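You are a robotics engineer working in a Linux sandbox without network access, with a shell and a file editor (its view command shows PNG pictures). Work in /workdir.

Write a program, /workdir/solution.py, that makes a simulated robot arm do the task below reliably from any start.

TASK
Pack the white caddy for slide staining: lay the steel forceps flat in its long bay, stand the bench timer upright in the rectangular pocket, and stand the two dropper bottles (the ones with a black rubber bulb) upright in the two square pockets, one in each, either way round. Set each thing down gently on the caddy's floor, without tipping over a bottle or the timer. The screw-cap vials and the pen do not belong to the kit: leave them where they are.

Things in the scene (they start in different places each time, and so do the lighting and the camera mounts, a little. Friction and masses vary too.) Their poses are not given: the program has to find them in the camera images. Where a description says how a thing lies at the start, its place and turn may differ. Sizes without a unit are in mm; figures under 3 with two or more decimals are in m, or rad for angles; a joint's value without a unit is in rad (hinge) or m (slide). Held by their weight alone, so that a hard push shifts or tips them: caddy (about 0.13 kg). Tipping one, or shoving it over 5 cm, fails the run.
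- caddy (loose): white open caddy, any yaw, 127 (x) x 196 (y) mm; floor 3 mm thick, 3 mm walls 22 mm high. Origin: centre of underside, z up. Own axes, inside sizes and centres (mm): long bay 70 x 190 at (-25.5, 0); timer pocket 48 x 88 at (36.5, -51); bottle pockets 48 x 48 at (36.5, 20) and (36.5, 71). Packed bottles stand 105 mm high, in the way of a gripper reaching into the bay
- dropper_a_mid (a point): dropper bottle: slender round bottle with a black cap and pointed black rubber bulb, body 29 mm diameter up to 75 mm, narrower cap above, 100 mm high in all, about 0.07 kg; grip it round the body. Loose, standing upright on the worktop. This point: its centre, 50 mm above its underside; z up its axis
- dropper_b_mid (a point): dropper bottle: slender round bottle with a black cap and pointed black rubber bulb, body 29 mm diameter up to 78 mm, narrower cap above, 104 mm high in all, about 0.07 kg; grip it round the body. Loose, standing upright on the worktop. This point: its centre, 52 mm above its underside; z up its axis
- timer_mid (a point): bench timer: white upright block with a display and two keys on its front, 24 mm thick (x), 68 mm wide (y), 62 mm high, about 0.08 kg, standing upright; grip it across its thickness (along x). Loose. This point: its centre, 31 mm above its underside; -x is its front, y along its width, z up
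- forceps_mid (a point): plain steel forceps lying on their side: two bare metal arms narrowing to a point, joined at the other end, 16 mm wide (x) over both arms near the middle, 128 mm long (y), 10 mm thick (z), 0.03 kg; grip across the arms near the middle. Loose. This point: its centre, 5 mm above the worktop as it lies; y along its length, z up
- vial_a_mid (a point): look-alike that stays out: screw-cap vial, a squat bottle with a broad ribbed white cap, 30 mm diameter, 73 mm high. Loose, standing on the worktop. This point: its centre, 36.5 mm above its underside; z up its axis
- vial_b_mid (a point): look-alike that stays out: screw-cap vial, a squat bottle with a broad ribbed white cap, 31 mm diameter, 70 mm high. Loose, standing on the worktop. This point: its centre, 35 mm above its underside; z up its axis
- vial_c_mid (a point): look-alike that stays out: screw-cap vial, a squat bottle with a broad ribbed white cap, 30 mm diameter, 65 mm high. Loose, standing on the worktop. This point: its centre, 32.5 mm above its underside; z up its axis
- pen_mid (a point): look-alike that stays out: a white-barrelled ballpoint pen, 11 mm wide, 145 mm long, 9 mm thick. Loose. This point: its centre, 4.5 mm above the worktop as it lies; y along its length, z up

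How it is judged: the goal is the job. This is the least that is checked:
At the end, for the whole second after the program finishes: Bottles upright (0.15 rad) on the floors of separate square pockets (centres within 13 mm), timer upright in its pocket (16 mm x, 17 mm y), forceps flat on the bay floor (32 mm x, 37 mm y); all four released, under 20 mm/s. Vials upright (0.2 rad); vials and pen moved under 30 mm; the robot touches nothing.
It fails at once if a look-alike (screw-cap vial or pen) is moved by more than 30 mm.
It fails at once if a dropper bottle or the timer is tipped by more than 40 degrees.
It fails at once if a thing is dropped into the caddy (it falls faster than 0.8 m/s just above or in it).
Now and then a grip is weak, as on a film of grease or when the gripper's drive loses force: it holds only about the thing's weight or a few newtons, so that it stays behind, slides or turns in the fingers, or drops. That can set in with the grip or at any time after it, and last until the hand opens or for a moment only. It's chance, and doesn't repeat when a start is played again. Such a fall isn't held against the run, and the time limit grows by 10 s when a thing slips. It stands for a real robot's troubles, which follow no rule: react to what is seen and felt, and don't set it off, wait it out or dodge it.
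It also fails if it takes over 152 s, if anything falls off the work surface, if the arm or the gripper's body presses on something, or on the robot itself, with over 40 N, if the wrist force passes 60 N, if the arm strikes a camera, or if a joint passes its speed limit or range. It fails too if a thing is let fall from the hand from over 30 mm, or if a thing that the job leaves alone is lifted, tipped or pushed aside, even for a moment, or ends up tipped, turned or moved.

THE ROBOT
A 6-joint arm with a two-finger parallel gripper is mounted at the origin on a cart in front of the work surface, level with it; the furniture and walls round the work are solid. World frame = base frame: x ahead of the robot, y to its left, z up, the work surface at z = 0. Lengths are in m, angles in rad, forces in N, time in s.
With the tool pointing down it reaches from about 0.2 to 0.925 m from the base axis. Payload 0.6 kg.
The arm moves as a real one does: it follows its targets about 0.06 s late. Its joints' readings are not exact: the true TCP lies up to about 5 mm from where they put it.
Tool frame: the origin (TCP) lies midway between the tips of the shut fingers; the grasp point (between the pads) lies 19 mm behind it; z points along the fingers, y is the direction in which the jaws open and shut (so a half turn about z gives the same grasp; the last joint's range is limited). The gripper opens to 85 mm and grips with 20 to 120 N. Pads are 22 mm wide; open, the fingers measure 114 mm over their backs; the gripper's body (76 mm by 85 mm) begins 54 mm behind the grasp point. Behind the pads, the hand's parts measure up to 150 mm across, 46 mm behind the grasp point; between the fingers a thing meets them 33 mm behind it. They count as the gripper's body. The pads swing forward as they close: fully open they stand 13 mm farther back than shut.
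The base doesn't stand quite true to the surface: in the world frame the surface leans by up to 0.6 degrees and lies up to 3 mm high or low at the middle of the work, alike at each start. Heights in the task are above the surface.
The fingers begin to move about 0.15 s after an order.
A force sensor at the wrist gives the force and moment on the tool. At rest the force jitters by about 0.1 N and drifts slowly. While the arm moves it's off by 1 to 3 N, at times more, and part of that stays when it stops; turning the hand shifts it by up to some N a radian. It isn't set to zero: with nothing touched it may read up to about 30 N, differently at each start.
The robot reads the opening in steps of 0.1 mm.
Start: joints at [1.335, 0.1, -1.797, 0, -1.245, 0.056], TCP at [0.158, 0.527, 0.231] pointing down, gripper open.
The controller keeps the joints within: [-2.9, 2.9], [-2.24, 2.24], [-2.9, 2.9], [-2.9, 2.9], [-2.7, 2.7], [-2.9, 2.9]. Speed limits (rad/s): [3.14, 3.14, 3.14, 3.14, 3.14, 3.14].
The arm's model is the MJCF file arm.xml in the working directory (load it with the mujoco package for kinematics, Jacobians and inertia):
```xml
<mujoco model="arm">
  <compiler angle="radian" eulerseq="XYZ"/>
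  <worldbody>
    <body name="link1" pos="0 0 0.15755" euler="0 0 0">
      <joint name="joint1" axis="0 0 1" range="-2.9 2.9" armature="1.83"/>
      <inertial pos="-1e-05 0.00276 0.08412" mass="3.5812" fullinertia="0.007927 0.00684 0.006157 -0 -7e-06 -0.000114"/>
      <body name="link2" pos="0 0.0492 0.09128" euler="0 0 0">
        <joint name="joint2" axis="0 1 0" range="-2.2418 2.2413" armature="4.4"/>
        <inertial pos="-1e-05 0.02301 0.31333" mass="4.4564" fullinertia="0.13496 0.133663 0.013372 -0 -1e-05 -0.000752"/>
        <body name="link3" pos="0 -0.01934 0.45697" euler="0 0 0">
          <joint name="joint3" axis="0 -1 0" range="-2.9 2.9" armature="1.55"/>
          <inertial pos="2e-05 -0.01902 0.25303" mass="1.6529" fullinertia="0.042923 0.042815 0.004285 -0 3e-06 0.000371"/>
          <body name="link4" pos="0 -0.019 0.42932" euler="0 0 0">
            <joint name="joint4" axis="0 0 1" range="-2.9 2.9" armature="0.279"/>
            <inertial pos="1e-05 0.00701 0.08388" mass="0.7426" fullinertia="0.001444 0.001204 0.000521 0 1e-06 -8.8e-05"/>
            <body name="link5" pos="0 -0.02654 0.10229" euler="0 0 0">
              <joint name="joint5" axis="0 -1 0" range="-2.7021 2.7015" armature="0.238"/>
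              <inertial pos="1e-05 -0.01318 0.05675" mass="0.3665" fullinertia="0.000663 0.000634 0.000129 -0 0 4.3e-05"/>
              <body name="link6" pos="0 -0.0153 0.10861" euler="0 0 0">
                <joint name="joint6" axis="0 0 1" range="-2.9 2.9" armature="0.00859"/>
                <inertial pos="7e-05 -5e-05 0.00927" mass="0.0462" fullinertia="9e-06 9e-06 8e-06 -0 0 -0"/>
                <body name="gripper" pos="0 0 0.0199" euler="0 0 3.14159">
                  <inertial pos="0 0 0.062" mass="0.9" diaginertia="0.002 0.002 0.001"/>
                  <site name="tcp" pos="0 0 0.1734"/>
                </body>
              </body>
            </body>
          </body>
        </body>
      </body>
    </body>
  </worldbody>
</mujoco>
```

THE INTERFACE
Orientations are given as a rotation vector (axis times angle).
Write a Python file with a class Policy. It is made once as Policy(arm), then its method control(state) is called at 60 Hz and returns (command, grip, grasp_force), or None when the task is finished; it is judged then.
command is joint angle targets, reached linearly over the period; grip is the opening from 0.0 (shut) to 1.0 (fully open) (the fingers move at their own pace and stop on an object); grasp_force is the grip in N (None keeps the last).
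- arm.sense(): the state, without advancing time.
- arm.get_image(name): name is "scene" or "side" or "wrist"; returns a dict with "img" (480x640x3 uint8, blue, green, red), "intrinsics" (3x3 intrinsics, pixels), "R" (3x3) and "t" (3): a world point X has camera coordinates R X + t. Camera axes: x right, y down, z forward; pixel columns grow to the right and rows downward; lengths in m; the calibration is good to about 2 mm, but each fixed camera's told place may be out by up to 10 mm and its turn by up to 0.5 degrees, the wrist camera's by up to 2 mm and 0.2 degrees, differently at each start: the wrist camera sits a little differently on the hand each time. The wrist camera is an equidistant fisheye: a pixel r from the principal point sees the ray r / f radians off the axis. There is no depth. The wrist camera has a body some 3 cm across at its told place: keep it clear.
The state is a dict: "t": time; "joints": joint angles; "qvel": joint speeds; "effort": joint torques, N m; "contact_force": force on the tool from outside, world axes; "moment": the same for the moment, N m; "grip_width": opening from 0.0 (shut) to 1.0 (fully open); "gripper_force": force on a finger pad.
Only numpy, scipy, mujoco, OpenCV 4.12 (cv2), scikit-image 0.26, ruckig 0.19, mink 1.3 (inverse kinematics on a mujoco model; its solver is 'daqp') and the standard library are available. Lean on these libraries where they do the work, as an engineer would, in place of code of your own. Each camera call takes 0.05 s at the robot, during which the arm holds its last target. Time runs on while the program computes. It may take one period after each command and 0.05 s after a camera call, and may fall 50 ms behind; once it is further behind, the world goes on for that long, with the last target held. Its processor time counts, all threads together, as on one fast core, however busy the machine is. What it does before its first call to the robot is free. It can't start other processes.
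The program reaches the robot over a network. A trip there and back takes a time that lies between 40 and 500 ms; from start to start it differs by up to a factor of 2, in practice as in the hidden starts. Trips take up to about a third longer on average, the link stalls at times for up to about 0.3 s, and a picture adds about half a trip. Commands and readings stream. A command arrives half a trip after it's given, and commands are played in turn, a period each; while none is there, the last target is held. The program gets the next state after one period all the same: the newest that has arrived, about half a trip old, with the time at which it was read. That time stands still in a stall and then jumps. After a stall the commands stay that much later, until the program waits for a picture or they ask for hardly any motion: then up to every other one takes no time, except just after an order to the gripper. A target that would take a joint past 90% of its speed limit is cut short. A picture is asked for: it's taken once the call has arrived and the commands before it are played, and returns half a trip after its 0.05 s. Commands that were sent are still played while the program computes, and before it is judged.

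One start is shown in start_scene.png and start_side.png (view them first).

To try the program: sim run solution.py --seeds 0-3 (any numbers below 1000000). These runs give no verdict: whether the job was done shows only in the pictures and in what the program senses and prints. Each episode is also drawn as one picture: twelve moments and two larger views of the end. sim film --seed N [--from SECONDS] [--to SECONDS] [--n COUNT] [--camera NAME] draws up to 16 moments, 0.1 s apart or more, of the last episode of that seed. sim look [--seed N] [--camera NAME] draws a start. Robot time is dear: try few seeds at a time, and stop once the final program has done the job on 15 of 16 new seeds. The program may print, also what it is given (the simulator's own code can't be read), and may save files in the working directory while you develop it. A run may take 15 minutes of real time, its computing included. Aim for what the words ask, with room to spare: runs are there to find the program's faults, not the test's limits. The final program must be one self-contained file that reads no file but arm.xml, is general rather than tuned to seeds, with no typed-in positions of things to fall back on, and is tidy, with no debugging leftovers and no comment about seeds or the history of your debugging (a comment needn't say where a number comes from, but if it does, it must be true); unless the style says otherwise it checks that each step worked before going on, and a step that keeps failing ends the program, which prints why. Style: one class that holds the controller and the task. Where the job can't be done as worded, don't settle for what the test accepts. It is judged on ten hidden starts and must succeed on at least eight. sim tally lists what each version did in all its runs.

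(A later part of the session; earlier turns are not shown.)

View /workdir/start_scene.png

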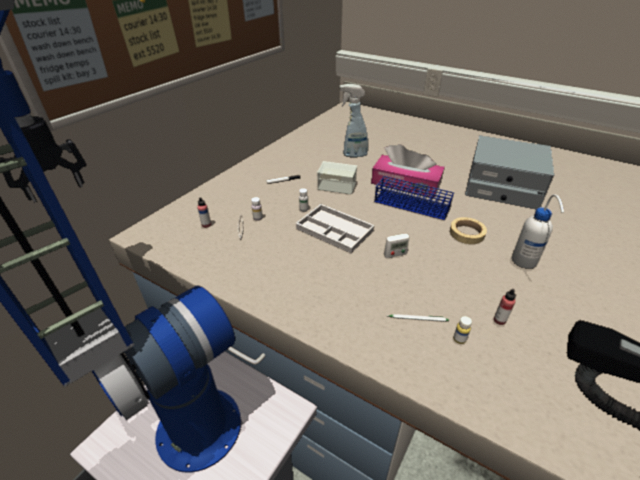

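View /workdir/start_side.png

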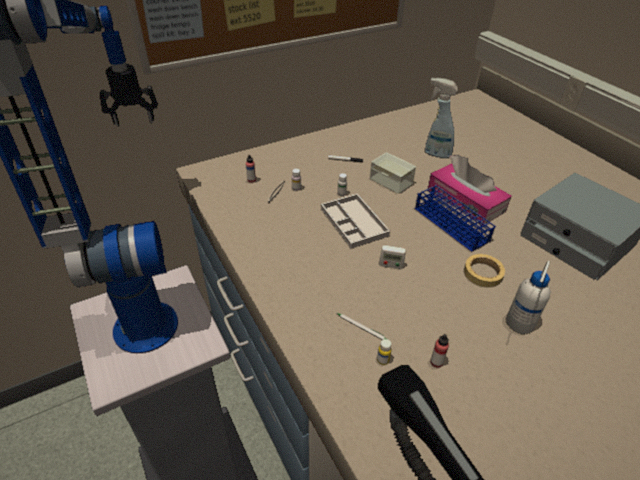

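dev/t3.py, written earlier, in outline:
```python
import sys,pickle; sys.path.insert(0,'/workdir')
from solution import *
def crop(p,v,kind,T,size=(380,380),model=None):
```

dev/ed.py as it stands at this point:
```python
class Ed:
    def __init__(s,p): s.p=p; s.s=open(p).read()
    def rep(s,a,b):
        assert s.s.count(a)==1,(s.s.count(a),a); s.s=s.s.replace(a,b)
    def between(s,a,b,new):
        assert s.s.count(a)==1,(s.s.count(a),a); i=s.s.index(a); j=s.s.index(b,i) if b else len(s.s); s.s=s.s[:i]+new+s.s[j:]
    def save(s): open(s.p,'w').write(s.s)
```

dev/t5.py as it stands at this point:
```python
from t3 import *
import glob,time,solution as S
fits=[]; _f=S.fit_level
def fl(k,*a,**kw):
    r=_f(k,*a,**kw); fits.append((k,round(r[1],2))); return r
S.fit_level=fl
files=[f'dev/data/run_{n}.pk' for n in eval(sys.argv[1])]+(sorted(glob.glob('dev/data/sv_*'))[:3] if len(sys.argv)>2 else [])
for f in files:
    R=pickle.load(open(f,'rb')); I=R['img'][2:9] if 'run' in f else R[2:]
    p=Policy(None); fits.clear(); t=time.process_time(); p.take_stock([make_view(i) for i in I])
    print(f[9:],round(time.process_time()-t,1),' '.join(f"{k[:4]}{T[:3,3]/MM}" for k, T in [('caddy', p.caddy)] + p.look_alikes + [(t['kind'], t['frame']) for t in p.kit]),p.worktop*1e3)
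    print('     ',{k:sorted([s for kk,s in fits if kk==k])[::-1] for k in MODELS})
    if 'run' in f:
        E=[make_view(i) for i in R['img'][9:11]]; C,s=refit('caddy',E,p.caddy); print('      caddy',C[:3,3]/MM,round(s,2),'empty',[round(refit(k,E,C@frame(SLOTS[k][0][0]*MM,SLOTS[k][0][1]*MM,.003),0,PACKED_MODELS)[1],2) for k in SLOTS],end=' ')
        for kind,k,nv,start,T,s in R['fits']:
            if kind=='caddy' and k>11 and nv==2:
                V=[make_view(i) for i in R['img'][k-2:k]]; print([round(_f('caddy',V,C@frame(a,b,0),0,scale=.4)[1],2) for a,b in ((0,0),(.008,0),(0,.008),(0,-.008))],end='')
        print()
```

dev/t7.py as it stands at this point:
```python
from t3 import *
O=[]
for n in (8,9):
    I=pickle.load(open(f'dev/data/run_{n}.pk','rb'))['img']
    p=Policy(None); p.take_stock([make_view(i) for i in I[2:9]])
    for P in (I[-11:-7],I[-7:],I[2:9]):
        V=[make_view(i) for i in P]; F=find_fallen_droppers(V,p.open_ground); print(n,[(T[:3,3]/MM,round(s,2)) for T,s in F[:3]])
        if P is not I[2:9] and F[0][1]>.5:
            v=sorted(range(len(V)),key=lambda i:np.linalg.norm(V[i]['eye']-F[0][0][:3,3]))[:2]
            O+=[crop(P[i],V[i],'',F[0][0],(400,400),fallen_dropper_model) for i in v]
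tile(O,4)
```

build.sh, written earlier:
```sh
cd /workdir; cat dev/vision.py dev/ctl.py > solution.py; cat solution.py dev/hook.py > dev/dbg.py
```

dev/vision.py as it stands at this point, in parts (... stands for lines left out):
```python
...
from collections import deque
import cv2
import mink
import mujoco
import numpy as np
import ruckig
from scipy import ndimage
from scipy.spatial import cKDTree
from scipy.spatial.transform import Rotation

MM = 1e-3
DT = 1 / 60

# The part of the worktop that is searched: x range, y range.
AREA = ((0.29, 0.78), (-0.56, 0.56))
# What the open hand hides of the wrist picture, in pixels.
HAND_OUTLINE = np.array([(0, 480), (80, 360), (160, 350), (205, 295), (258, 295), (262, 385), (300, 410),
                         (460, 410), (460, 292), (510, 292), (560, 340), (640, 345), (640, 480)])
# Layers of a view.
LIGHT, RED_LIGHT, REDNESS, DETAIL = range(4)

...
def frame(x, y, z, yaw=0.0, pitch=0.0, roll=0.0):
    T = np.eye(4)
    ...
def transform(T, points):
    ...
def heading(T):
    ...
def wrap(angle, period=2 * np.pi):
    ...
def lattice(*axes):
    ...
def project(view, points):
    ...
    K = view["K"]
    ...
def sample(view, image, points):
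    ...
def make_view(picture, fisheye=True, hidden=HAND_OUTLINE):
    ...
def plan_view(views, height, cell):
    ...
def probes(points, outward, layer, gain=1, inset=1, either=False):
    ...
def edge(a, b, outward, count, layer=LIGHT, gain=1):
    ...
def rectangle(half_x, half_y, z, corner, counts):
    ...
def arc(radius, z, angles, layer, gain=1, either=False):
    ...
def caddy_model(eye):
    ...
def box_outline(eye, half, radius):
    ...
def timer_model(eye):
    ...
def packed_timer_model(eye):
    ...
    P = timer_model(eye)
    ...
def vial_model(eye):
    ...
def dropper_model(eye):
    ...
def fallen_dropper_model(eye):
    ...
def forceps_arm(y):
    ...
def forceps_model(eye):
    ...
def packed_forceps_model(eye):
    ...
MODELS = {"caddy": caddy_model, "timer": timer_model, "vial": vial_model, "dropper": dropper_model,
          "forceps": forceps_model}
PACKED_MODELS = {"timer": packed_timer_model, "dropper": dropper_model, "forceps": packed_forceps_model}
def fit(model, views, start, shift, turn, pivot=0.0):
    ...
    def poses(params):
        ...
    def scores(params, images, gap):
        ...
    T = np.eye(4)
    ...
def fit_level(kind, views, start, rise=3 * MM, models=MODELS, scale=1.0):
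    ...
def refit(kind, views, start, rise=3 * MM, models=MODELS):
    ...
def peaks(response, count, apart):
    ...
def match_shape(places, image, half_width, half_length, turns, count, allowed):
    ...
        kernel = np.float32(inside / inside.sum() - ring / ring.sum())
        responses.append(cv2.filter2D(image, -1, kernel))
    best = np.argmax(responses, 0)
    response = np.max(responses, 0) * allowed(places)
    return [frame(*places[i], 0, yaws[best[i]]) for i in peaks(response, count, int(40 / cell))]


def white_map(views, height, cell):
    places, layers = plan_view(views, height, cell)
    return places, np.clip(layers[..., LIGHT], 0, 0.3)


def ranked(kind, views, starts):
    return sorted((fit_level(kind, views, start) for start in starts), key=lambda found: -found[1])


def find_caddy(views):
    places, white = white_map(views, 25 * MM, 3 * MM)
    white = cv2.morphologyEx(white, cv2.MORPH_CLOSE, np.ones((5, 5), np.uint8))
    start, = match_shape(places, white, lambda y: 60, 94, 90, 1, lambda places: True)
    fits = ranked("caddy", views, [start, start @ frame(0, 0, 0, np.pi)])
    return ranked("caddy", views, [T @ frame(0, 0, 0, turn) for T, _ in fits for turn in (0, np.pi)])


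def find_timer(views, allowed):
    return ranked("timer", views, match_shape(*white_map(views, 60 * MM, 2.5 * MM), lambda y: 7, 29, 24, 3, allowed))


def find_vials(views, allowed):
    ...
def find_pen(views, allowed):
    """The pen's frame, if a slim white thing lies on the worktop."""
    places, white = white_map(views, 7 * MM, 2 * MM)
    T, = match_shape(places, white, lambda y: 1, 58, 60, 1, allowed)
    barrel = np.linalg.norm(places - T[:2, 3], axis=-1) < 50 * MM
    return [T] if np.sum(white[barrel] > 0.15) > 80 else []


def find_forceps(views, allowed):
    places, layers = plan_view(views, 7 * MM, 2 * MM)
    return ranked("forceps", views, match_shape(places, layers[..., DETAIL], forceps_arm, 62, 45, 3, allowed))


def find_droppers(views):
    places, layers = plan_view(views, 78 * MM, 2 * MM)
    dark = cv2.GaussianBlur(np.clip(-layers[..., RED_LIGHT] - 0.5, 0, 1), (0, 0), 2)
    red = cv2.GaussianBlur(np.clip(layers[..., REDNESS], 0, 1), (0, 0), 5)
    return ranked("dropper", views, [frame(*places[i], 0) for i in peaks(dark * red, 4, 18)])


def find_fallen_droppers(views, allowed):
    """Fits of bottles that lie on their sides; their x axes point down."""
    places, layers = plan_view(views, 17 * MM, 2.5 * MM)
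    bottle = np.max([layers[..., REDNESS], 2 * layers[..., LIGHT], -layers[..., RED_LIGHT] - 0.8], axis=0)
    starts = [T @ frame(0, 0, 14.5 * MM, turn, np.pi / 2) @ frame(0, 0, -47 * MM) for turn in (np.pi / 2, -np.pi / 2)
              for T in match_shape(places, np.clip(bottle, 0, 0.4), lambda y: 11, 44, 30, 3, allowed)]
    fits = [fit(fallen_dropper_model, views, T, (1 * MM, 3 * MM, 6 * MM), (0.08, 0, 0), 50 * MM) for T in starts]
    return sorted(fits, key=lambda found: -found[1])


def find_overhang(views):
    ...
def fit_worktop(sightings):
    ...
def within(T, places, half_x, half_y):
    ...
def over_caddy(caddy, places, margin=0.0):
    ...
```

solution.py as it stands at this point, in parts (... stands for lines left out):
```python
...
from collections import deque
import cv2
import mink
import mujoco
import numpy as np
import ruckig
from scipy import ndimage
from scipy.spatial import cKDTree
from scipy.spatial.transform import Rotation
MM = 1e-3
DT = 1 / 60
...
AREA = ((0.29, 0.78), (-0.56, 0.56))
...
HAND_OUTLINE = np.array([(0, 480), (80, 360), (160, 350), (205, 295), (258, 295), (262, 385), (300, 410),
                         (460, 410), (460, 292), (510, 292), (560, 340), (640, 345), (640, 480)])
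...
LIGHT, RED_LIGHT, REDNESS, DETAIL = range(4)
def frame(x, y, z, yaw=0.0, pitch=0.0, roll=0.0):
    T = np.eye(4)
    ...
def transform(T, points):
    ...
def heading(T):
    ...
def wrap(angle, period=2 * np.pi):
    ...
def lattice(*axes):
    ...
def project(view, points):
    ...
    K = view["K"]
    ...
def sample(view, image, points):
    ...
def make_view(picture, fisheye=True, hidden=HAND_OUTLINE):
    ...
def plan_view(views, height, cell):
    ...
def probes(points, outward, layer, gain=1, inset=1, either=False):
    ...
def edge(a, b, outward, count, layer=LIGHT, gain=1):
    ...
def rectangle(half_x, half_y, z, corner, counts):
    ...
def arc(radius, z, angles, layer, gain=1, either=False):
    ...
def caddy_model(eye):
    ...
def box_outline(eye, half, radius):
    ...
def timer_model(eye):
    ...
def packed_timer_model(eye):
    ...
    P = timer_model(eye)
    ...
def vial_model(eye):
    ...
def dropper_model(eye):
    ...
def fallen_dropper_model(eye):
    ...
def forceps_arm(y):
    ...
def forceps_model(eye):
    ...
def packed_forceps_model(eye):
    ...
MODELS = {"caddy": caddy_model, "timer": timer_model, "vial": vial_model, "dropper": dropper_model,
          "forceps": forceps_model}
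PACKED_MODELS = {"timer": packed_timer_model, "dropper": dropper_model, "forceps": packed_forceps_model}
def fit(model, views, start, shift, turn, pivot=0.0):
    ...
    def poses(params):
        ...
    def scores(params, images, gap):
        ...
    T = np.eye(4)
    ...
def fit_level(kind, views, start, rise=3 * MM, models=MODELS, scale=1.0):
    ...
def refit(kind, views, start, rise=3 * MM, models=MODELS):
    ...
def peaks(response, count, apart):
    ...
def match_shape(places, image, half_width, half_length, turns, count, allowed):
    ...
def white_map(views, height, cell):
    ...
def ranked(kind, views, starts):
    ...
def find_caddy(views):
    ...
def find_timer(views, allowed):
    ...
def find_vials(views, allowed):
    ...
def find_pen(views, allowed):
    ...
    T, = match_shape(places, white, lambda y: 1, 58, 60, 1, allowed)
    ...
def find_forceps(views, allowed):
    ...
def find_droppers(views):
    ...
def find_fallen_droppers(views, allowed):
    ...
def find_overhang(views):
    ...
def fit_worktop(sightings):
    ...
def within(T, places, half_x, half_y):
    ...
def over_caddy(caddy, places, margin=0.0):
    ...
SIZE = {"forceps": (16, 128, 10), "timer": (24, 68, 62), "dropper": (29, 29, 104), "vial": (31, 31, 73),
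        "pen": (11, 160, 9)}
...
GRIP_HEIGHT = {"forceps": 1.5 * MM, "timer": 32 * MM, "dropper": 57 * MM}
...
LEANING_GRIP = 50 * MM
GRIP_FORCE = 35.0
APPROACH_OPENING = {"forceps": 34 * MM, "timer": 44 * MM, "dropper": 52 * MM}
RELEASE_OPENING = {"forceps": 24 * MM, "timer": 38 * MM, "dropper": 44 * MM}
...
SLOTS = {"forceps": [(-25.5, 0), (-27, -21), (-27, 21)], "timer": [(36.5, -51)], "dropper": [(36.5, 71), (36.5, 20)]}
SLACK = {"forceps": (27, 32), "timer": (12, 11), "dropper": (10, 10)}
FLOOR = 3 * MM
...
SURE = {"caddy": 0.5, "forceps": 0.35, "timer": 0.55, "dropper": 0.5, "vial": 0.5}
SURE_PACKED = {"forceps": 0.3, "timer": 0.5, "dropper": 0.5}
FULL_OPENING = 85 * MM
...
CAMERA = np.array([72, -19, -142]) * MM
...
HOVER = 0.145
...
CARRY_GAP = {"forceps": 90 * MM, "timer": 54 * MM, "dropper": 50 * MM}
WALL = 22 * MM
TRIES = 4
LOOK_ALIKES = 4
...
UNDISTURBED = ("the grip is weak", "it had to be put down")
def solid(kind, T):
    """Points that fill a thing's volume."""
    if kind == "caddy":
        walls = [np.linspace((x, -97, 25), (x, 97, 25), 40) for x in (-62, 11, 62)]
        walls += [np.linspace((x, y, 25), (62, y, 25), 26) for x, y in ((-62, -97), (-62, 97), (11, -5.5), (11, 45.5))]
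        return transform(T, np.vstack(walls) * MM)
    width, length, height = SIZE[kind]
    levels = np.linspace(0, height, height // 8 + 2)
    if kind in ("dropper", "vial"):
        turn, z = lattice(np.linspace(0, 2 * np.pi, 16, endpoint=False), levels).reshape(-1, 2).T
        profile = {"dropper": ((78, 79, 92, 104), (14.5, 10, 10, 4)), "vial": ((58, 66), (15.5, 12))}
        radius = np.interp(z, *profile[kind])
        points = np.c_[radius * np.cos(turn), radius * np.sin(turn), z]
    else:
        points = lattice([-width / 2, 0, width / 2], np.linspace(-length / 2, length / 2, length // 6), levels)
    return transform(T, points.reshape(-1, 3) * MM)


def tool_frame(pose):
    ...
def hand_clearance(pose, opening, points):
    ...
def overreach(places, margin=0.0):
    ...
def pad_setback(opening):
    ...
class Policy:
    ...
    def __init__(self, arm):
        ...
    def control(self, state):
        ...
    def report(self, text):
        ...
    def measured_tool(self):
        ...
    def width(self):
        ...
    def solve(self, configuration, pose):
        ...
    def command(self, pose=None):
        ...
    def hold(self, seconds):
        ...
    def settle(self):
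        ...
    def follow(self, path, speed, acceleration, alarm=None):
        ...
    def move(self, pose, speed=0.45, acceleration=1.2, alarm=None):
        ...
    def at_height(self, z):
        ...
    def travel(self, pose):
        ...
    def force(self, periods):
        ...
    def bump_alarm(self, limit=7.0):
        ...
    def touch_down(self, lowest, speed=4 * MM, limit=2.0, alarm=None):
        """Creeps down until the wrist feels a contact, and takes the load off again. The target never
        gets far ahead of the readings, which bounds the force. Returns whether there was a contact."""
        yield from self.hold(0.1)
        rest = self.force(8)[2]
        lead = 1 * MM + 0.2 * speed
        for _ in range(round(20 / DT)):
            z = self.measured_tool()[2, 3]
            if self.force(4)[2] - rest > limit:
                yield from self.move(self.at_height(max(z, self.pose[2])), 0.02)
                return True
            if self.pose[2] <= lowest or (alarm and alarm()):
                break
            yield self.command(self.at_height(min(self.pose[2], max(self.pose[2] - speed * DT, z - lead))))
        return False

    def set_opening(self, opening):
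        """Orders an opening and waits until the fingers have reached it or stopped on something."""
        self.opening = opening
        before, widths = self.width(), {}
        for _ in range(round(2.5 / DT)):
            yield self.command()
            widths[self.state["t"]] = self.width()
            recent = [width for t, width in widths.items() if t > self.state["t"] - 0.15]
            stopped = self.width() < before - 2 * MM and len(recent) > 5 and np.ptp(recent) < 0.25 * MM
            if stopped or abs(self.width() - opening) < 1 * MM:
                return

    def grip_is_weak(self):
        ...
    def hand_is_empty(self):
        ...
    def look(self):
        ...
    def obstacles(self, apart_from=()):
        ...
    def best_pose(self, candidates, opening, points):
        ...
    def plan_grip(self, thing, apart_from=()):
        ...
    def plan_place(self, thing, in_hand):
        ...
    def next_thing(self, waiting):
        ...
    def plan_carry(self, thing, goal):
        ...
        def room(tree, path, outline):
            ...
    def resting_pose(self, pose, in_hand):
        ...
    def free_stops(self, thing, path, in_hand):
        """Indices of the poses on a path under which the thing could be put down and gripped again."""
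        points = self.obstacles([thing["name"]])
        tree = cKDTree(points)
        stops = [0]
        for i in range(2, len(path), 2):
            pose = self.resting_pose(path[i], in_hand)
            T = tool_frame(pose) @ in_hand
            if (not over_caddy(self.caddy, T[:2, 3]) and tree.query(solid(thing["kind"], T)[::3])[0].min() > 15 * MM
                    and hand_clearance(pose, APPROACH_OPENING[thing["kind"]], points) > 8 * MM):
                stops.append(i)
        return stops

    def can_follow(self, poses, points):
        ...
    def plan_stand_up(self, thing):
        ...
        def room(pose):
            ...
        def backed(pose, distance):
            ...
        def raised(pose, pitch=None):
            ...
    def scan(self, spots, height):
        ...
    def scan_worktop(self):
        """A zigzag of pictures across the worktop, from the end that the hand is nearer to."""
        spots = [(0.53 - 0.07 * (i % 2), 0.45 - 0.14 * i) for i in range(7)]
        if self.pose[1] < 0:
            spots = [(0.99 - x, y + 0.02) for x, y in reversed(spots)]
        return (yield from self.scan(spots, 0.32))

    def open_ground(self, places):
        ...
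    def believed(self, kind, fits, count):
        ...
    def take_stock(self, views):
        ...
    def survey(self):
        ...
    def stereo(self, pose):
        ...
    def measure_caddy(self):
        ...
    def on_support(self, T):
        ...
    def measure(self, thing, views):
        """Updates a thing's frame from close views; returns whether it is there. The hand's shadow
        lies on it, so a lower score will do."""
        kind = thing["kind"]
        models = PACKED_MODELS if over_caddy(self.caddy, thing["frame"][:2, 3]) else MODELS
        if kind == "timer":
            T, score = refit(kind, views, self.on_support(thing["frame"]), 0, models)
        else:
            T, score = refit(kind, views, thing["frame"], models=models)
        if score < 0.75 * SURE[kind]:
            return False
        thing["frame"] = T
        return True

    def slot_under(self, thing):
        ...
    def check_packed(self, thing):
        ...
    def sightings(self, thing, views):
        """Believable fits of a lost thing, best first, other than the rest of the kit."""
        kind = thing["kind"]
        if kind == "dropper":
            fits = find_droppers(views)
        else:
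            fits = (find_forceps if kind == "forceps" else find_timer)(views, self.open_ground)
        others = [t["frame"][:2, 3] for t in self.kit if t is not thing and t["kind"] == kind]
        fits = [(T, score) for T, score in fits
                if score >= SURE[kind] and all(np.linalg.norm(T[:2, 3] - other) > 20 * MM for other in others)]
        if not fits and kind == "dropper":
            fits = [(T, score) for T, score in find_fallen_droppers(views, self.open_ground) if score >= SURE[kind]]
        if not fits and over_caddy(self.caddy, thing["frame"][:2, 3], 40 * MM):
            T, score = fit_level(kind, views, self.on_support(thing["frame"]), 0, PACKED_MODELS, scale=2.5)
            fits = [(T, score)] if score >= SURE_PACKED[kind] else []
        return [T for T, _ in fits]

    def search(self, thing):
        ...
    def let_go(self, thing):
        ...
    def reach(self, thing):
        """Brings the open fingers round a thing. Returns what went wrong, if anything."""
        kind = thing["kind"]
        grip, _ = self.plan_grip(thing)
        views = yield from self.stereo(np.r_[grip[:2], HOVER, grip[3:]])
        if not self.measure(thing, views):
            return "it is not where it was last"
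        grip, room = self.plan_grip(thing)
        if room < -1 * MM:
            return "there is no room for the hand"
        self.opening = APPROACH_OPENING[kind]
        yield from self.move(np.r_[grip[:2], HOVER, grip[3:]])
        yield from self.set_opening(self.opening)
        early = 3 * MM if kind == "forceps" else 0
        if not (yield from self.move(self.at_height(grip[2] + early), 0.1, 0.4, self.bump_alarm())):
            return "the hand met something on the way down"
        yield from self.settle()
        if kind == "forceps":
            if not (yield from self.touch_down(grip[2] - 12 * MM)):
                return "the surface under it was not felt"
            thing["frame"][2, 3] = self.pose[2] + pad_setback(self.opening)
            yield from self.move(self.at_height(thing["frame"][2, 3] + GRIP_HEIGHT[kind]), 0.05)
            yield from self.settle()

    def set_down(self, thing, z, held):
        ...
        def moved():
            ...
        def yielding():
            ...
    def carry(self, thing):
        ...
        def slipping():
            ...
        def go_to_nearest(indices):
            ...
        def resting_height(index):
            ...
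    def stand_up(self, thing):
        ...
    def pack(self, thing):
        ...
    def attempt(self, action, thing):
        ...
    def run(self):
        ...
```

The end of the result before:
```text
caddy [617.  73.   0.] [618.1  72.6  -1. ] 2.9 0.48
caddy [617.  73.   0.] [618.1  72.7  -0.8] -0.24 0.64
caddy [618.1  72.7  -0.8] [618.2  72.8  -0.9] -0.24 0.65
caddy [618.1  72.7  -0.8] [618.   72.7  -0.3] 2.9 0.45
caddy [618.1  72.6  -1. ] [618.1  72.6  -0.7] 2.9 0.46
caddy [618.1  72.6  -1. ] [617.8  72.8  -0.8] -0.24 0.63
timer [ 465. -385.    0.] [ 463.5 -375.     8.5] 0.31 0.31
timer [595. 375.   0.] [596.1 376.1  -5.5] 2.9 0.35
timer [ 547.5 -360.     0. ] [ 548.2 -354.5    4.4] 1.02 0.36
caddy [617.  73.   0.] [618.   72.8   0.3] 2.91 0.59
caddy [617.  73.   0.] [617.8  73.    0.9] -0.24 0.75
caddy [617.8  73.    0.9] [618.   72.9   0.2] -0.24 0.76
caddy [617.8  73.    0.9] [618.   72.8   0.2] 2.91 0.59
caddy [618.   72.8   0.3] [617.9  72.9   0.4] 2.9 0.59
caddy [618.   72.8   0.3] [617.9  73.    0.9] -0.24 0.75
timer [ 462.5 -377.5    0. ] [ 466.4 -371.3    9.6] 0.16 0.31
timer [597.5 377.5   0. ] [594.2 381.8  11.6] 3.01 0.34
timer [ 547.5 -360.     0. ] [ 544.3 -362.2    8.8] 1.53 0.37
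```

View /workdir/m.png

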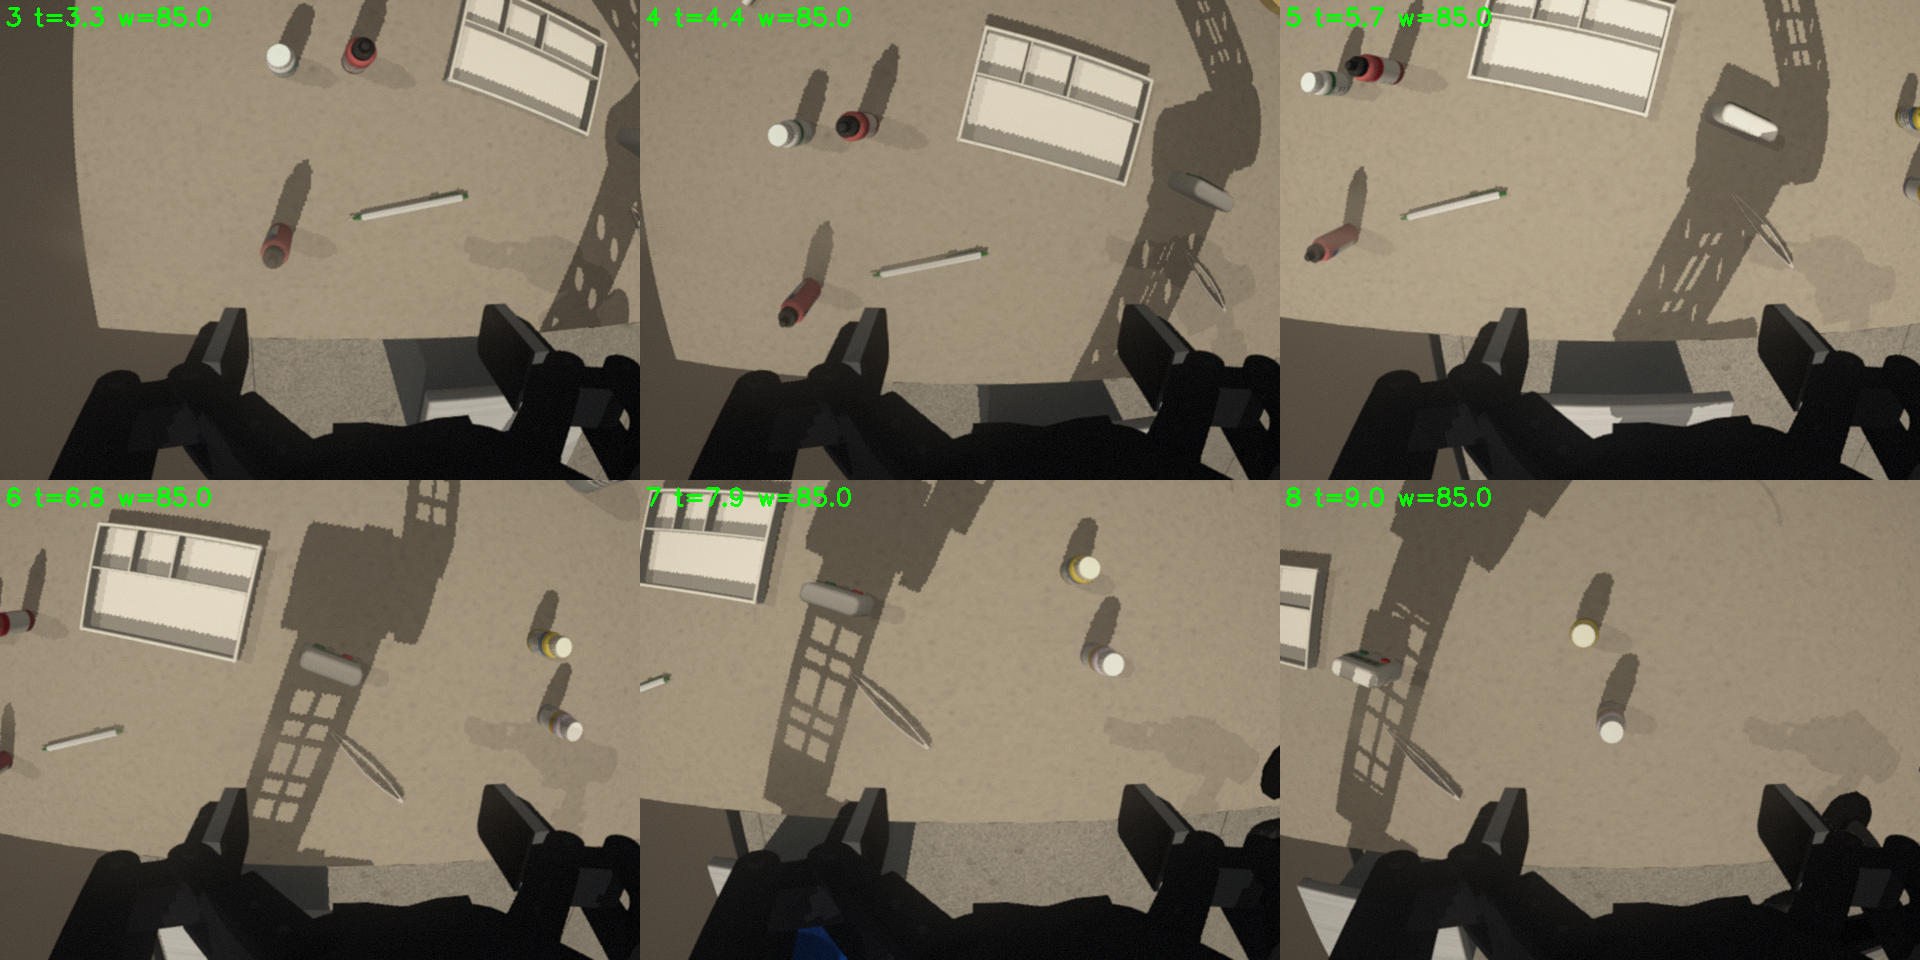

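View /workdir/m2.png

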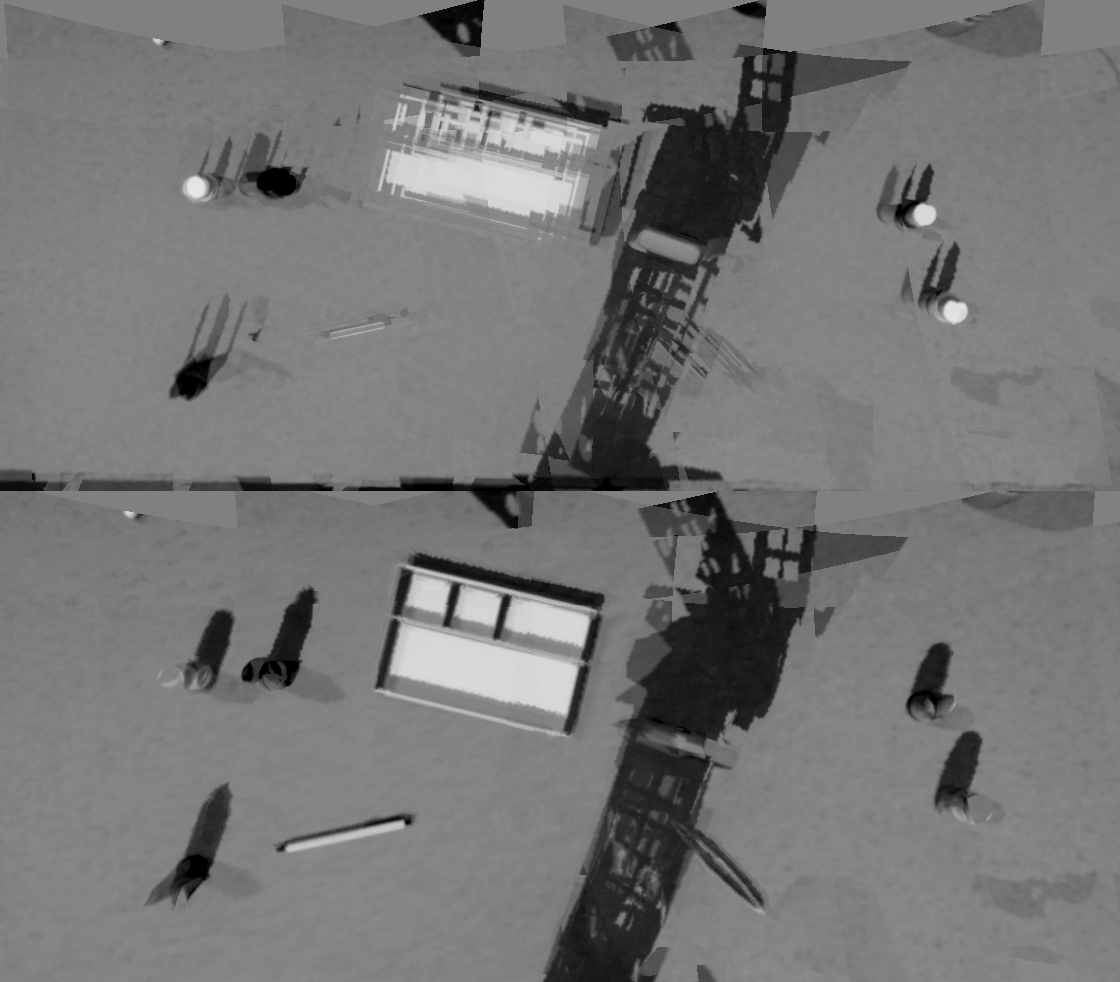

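```bash
cd /workdir; python - <<'E'
import sys; sys.path.insert(0,'dev')
from t3 import *
O=[]
for n in (11,1,5,9):
    V=[make_view(i) for i in pickle.load(open(f'dev/data/run_{n}.pk','rb'))['img'][2:9]]; row=[]
    for z in (.06,.023):
        L=plan_view(V,z,.002)[1]; ch=L[...,0]-L[...,1]
        row+=[np.uint8(np.clip(128+ch*500,0,255))[::-1,::-1]]
    L=plan_view(V,.06,.002)[1][...,0].astype('f4'); row.append(np.uint8(np.clip(cv2.morphologyEx(L,cv2.MORPH_TOPHAT,np.ones((17,17)))*600,0,255))[::-1,::-1])
    O.append(np.hstack(row))
cv2.imwrite('m.png',np.vstack(O))
E
```

View /workdir/m.png

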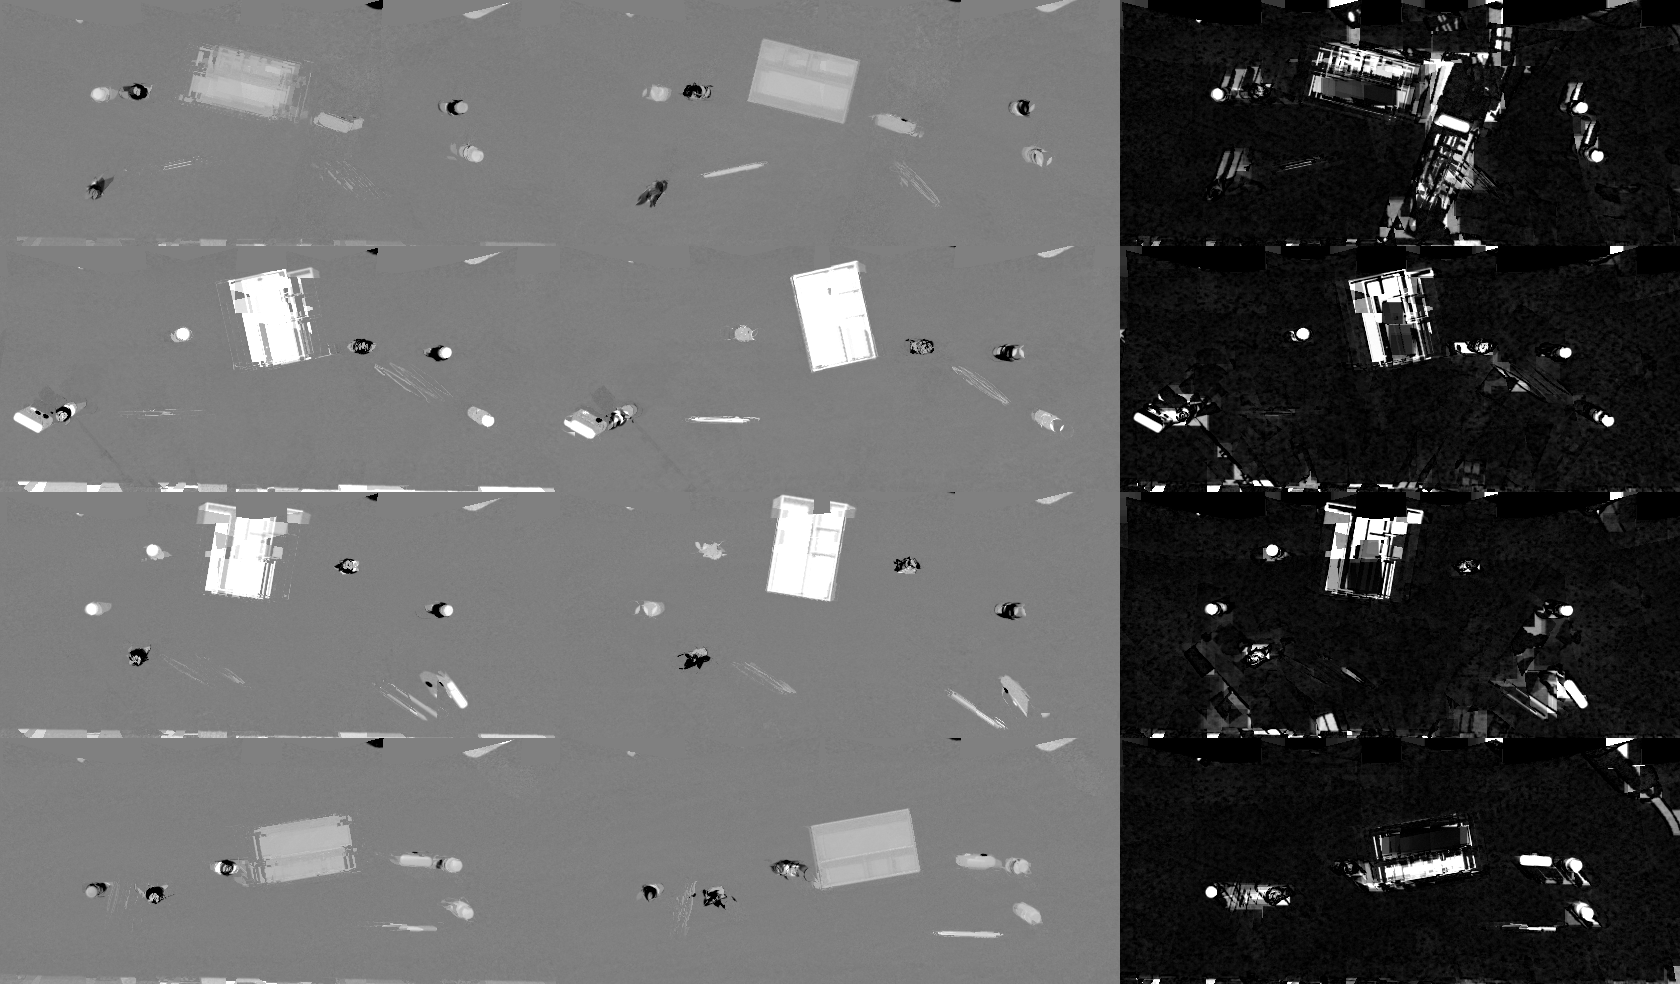

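```bash
cd /workdir/dev; python - <<'E'
from ed import Ed
e=Ed('vision.py')
e.between('def white_map','def ranked','''def paleness(layers):
    """From 0 to 1: how much less yellow than the worktop, which a shadow does not change."""
    return np.clip((layers[..., LIGHT] - layers[..., RED_LIGHT] - 0.03) / 0.06, 0, 1)


def white_map(views, height, cell):
    """Map of white faces; those that look up are lighter and count more."""
    places, layers = plan_view(views, height, cell)
    return places, paleness(layers) * np.clip(layers[..., LIGHT] + 0.5, 0, 0.8)


''')
e.rep('''    places, white = white_map(views, 25 * MM, 3 * MM)
    white = cv2.morphologyEx(white, cv2.MORPH_CLOSE, np.ones((5, 5), np.uint8))
    start, = match_shape(places, white, lambda''','''    places, layers = plan_view(views, 23 * MM, 3 * MM)
    start, = match_shape(places, paleness(layers), lambda''')
e.rep('lambda y: 7, 29, 24, 3, allowed','lambda y: 7, 29, 24, 4, allowed')
e.rep('np.sum(white[barrel] > 0.15) > 80','np.sum(white[barrel] > 0.25) > 80')
e.between('def find_forceps','def find_droppers','''def find_forceps(views, allowed):
    places, layers = plan_view(views, 7 * MM, 2 * MM)
    return ranked("forceps", views, [T for image in (layers[..., DETAIL], paleness(layers))
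                                     for T in match_shape(places, image, forceps_arm, 62, 45, 2, allowed)])


''')
e.rep('2 * layers[..., LIGHT], -layers','0.4 * paleness(layers), -layers')
e.rep('AREA = ((0.29, 0.78)','AREA = ((0.29, 0.79)')
e.save()
e=Ed('ctl.py')
e.rep('''        return transform(T, np.vstack(walls) * MM)
''','''        return transform(T, np.vstack([np.vstack(walls) * (1, 1, part) for part in (0, 0.5, 1)]) * MM)
''')
e.rep('tree.query(solid(thing["kind"], T)[::3])[0].min() > 15 * MM','tree.query(solid(thing["kind"], T))[0].min() > 18 * MM')
e.rep('(0.53 - 0.07 * (i % 2)','(0.56 - 0.09 * (i % 2)'); e.rep('(0.99 - x,','(1.03 - x,')
e.rep('''        if kind == "timer":
            T, score = refit(kind, views, self.on_support(thing["frame"]), 0, models)
        else:
            T, score = refit(kind, views, thing["frame"], models=models)
        if score < 0.75 * SURE[kind]:
            return False
        thing["frame"] = T
''','''        T, score = refit(kind, views, self.on_support(thing["frame"]), 0 if kind == "timer" else 3 * MM, models)
        if score < 0.75 * SURE[kind]:
            return False
        thing["frame"] = T if kind == "dropper" else self.on_support(T)
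''')
e.rep('early = 3 * MM if kind','early = 4 * MM if kind')
e.between('        yield from self.hold(0.1)\n','    def set_opening','''        yield from self.hold(0.1)
        rest = self.force(8)[2]
        lead = 1 * MM + 0.2 * speed
        blocked = 0.0
        while self.pose[2] > lowest and not (alarm and alarm()):
            z = self.measured_tool()[2, 3]
            if self.force(4)[2] - rest > limit or blocked > 1.0:
                yield from self.move(self.at_height(max(z, self.pose[2])), 0.02)
                return True
            target = min(self.pose[2], max(self.pose[2] - speed * DT, z - lead))
            blocked = 0.0 if self.pose[2] - target > 0.5 * speed * DT else blocked + DT
            yield self.command(self.at_height(target))
        return False

''')
e.rep('''        """Creeps down until the wrist feels a contact, and takes the load off again. The target never
        gets far ahead of the readings, which bounds the force. Returns whether there was a contact."""''','''        """Creeps down until the wrist feels a contact or the arm gets no farther, and takes the load off.
        The target never gets far ahead of the readings, which bounds the force. Returns whether there
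        was a contact."""''')
e.rep('''        if not fits and over_caddy(self.caddy, thing["frame"][:2, 3], 40 * MM):
            T, score = fit_level(kind, views, self.on_support(thing["frame"]), 0, PACKED_MODELS, scale=2.5)
            fits = [(T, score)] if score >= SURE_PACKED[kind] else []
''','''        if not fits and over_caddy(self.caddy, thing["frame"][:2, 3], 50 * MM):
            inside = over_caddy(self.caddy, thing["frame"][:2, 3])
            models, sure = (PACKED_MODELS, SURE_PACKED) if inside else (MODELS, SURE)
            T, score = fit_level(kind, views, self.on_support(thing["frame"]), 0 if inside else 3 * MM, models, 2.5)
            fits = [(T, score)] if score >= sure[kind] else []
''')
e.save()
E
cd ..; sh dev/build.sh; python dev/t5.py "[11,1,2,4,5,6,7,9]" 1 | grep -v "^      caddy"; python dev/t7.py
```

```text
run_11.pk 4.0 cadd[618.1  72.7  -0.9] vial[ 565.6 -362.9   -2.6] vial[ 471.6 -390.1    4.5] vial[592.5 361.   -0. ] pen[434. 216.   0.] forc[ 403.  -158.9   -1.4] time[ 533.7 -109.7    0.3] drop[596.9 283.9  -1.6] drop[399.8 367.6  -3.3] [-2.2  2.5 -3.6]
      {'caddy': [0.65, 0.64, 0.62, 0.47, 0.47, 0.46], 'timer': [0.65, 0.34, 0.32, 0.31], 'vial': [0.85, 0.82, 0.81, 0.15, 0.12], 'dropper': [0.81, 0.69, 0.07, 0.06], 'forceps': [0.5, 0.18, 0.17, 0.08]}
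run_1.pk 3.6 cadd[640.4   9.4  -1.5] vial[ 567.9 -331.    -4. ] vial[ 435.7 -410.     5.7] vial[604.7 192.7  -2.6] pen[428. 240.   0.] forc[ 500.6 -292.1    1.6] time[426.2 504.9  -4.6] drop[ 580.2 -164.3    1.1] drop[444.9 431.7  -5.7] [-0.6 -1.2 -8.5]
      {'caddy': [0.79, 0.76, 0.75, 0.55, 0.53, 0.52], 'timer': [0.78, 0.34, 0.31, 0.28], 'vial': [0.9, 0.87, 0.81, 0.25, 0.18], 'dropper': [0.91, 0.86, 0.23, 0.18], 'forceps': [0.52, 0.41, 0.11, 0.06]}
run_2.pk 3.8 cadd[610.    4.4   1.4] vial[ 463.7 -402.2   -0.1] vial[425.1 412.3   1.3] vial[626.2 216.4  -1. ] pen[404. 280.   0.] forc[ 424.5 -149.     4.8] time[489.8 400.8  -2.4] drop[ 587.9 -237.9    4.1] drop[ 526.4 -439.     3.6] [ 2.5 -1.5 -4.7]
      {'caddy': [0.78, 0.77, 0.76, 0.55, 0.54, 0.51], 'timer': [0.76, 0.39, 0.33, 0.21], 'vial': [0.87, 0.83, 0.82, 0.19, 0.07], 'dropper': [0.94, 0.92, 0.23, 0.15], 'forceps': [0.58, 0.58, 0.13, 0.02]}
run_4.pk 3.9 cadd[496.8 -69.4   2.2] vial[ 667.6 -240.9    3.9] vial[644.2 200.6  -7.4] vial[586.3 337.1  -3.1] pen[426. 218.   0.] forc[ 431.3 -272.4    5.7] time[ 363.6 -361.8    3.7] drop[ 534.6 -397.2    2.9] drop[430.9 394.7  -1.3] [ 4.3 -6.1 -7.6]
      {'caddy': [0.77, 0.71, 0.71, 0.49, 0.48, 0.47], 'timer': [0.8, 0.36, 0.3, 0.18], 'vial': [0.9, 0.85, 0.83, 0.31, 0.3], 'dropper': [0.88, 0.86, 0.23, 0.1], 'forceps': [0.66, 0.65, 0.64, -0.02]}
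run_5.pk 3.5 cadd[669.6  65.5  -1.1] vial[546.9 373.6  -0.9] vial[663.2 252.6  -2.8] vial[ 545.  -334.6   -4.8] pen[ 334. -286.    0.] forc[400.  148.8  -3. ] time[ 377.8 -352.2    3.3] drop[ 632.5 -135.5   -1.2] drop[451.1 282.9  -0.5] [-0.3 -1.4 -0.4]
      {'caddy': [0.86, 0.83, 0.83, 0.6, 0.6, 0.59], 'timer': [0.82, 0.31, 0.26, 0.23], 'vial': [0.89, 0.89, 0.77, 0.23, 0.2], 'dropper': [0.94, 0.9, 0.23, 0.08], 'forceps': [0.59, 0.46, 0.15, 0.11]}
run_6.pk 3.8 cadd[623.3   9.    0.3] vial[ 620.5 -194.3    1.7] vial[ 544.2 -320.8    4. ] vial[566.4 355.1  -8.5] pen[ 420. -226.    0.] forc[506.1 239.7   1.8] time[351.8 282.8  -3.4] drop[ 494.5 -463.8    5.6] drop[569.7 281.9  -4.3] [  0.8  -1.  -11.2]
      {'caddy': [0.79, 0.76, 0.75, 0.55, 0.55, 0.54], 'timer': [0.66, 0.32, 0.3, 0.27], 'vial': [0.88, 0.87, 0.85, 0.17, 0.03], 'dropper': [0.88, 0.8, 0.24, 0.1], 'forceps': [0.5, 0.18, 0.16, 0.05]}
run_7.pk 3.8 cadd[531.1 -66.1  -1.2] vial[439.3 398.2  -3.2] vial[ 571.2 -360.3    3.4] vial[537.1 310.   -9.7] pen[414. 248.   0.] forc[ 393.9 -240.9    2.8] time[ 503.3 -389.6    1. ] drop[ 536.4 -265.7   -0.8] drop[659.8 184.6  -3.4] [-0.2 -3.  -8.2]
      {'caddy': [0.76, 0.76, 0.76, 0.59, 0.59, 0.59], 'timer': [0.78, 0.37, 0.36, 0.35], 'vial': [0.8, 0.8, 0.76, 0.06, 0.04], 'dropper': [0.87, 0.84, 0.21, 0.18], 'forceps': [0.65, 0.23, 0.12, 0.1]}
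run_9.pk 4.0 cadd[560.3 -51.8  -1. ] vial[472.7 376.5  -9.7] vial[ 434.8 -370.4    6.7] vial[ 526.6 -349.4    3.9] pen[ 382. -262.    0.] forc[435.4 315.2  -5.3] time[ 535.1 -272.6    1.6] drop[521.8 106.1  -3.5] drop[466.6 248.   -1.5] [  0.7  -3.7 -11.3]
      {'caddy': [0.72, 0.72, 0.68, 0.57, 0.56, 0.55], 'timer': [0.83, 0.38, 0.35, 0.26], 'vial': [0.81, 0.79, 0.79, 0.18, 0.16], 'dropper': [0.85, 0.82, 0.21, 0.09], 'forceps': [0.61, 0.32, 0.19, 0.13]}
sv_0.pk 4.1 cadd[501.5 113.5  -0.7] vial[ 542.8 -363.5    5.6] vial[544.1 293.9  -2.2] vial[447.  414.1  -7.7] pen[394. 278.   0.] forc[ 507.1 -156.8   -1.1] time[ 510.1 -482.3    1.9] drop[628.1 151.1  -1.5] drop[ 689.7 -151.6   -1.7] [ 1.  -3.1 -5.8]
      {'caddy': [0.61, 0.61, 0.6, 0.46, 0.45, 0.45], 'timer': [0.71, 0.36, 0.28, 0.23], 'vial': [0.88, 0.84, 0.83, 0.32, 0.14], 'dropper': [0.82, 0.81, 0.22, 0.06], 'forceps': [0.53, 0.16, 0.09, 0.03]}
sv_1.pk 3.8 cadd[454.1 -30.5   2.5] vial[ 574.1 -323.9   -2.8] vial[ 642.1 -215.6    1.2] vial[ 429.5 -351.     3.7] pen[418. 230.   0.] forc[ 488.4 -263.1    3. ] time[565.8 135.8  -1.1] drop[566.  427.   -3.6] drop[340.3 290.9  -3.7] [ 1.8 -1.9 -9. ]
      {'caddy': [0.58, 0.58, 0.58, 0.43, 0.43, 0.43], 'timer': [0.74, 0.39, 0.34, 0.25], 'vial': [0.84, 0.83, 0.78, 0.34, 0.25], 'dropper': [0.89, 0.73, 0.22, 0.08], 'forceps': [0.55, 0.11, 0.08, 0.06]}
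sv_2.pk 3.9 cadd[580.7 -49.8   0.3] vial[668.3 211.8 -10.2] vial[ 678.6 -223.2    1.2] vial[ 459.9 -402.1    2.3] pen[ 436. -292.    0.] forc[492.5 181.6  -4.2] time[ 520.7 -212.7   -1.2] drop[468.1 440.3  -5. ] drop[348.7 363.2  -2.4] [ 1.4 -3.9 -9.2]
      {'caddy': [0.75, 0.71, 0.7, 0.53, 0.5, 0.5], 'timer': [0.79, 0.36, 0.35, 0.12], 'vial': [0.88, 0.88, 0.83, 0.4, 0.29], 'dropper': [0.92, 0.91, 0.17, 0.12], 'forceps': [0.58, 0.58, 0.1, 0.06]}
8 [(array([471.8, 334.4,  12.8]), 0.83), (array([546.3, 319.5,  13.6]), 0.46), (array([600.6, 335. ,  11.5]), 0.3)]
8 [(array([471.7, 334. ,  12.2]), 0.79), (array([547.1, 323.8,  12.3]), 0.38), (array([599.8, 334.3,  11.8]), 0.31)]
8 [(array([ 333.2, -415.2,   18. ]), 0.27), (array([ 706.9, -318.8,    9.8]), 0.21), (array([ 545.1, -361.2,   13.7]), 0.21)]
9 [(array([426.6,  61. ,  11.6]), 0.71), (array([379. , 122.1,  12.6]), 0.46), (array([ 413. , -459.7,    9.7]), 0.35)]
9 [(array([426.,  61.,  12.]), 0.65), (array([377.2, 121.3,  11.8]), 0.48), (array([409.8,  87.6,  17.3]), 0.21)]
9 [(array([ 448.9, -357. ,    9.2]), 0.2), (array([ 536.1, -283.3,   14.8]), 0.17), (array([ 533.3, -330.3,   18. ]), 0.16)]
```

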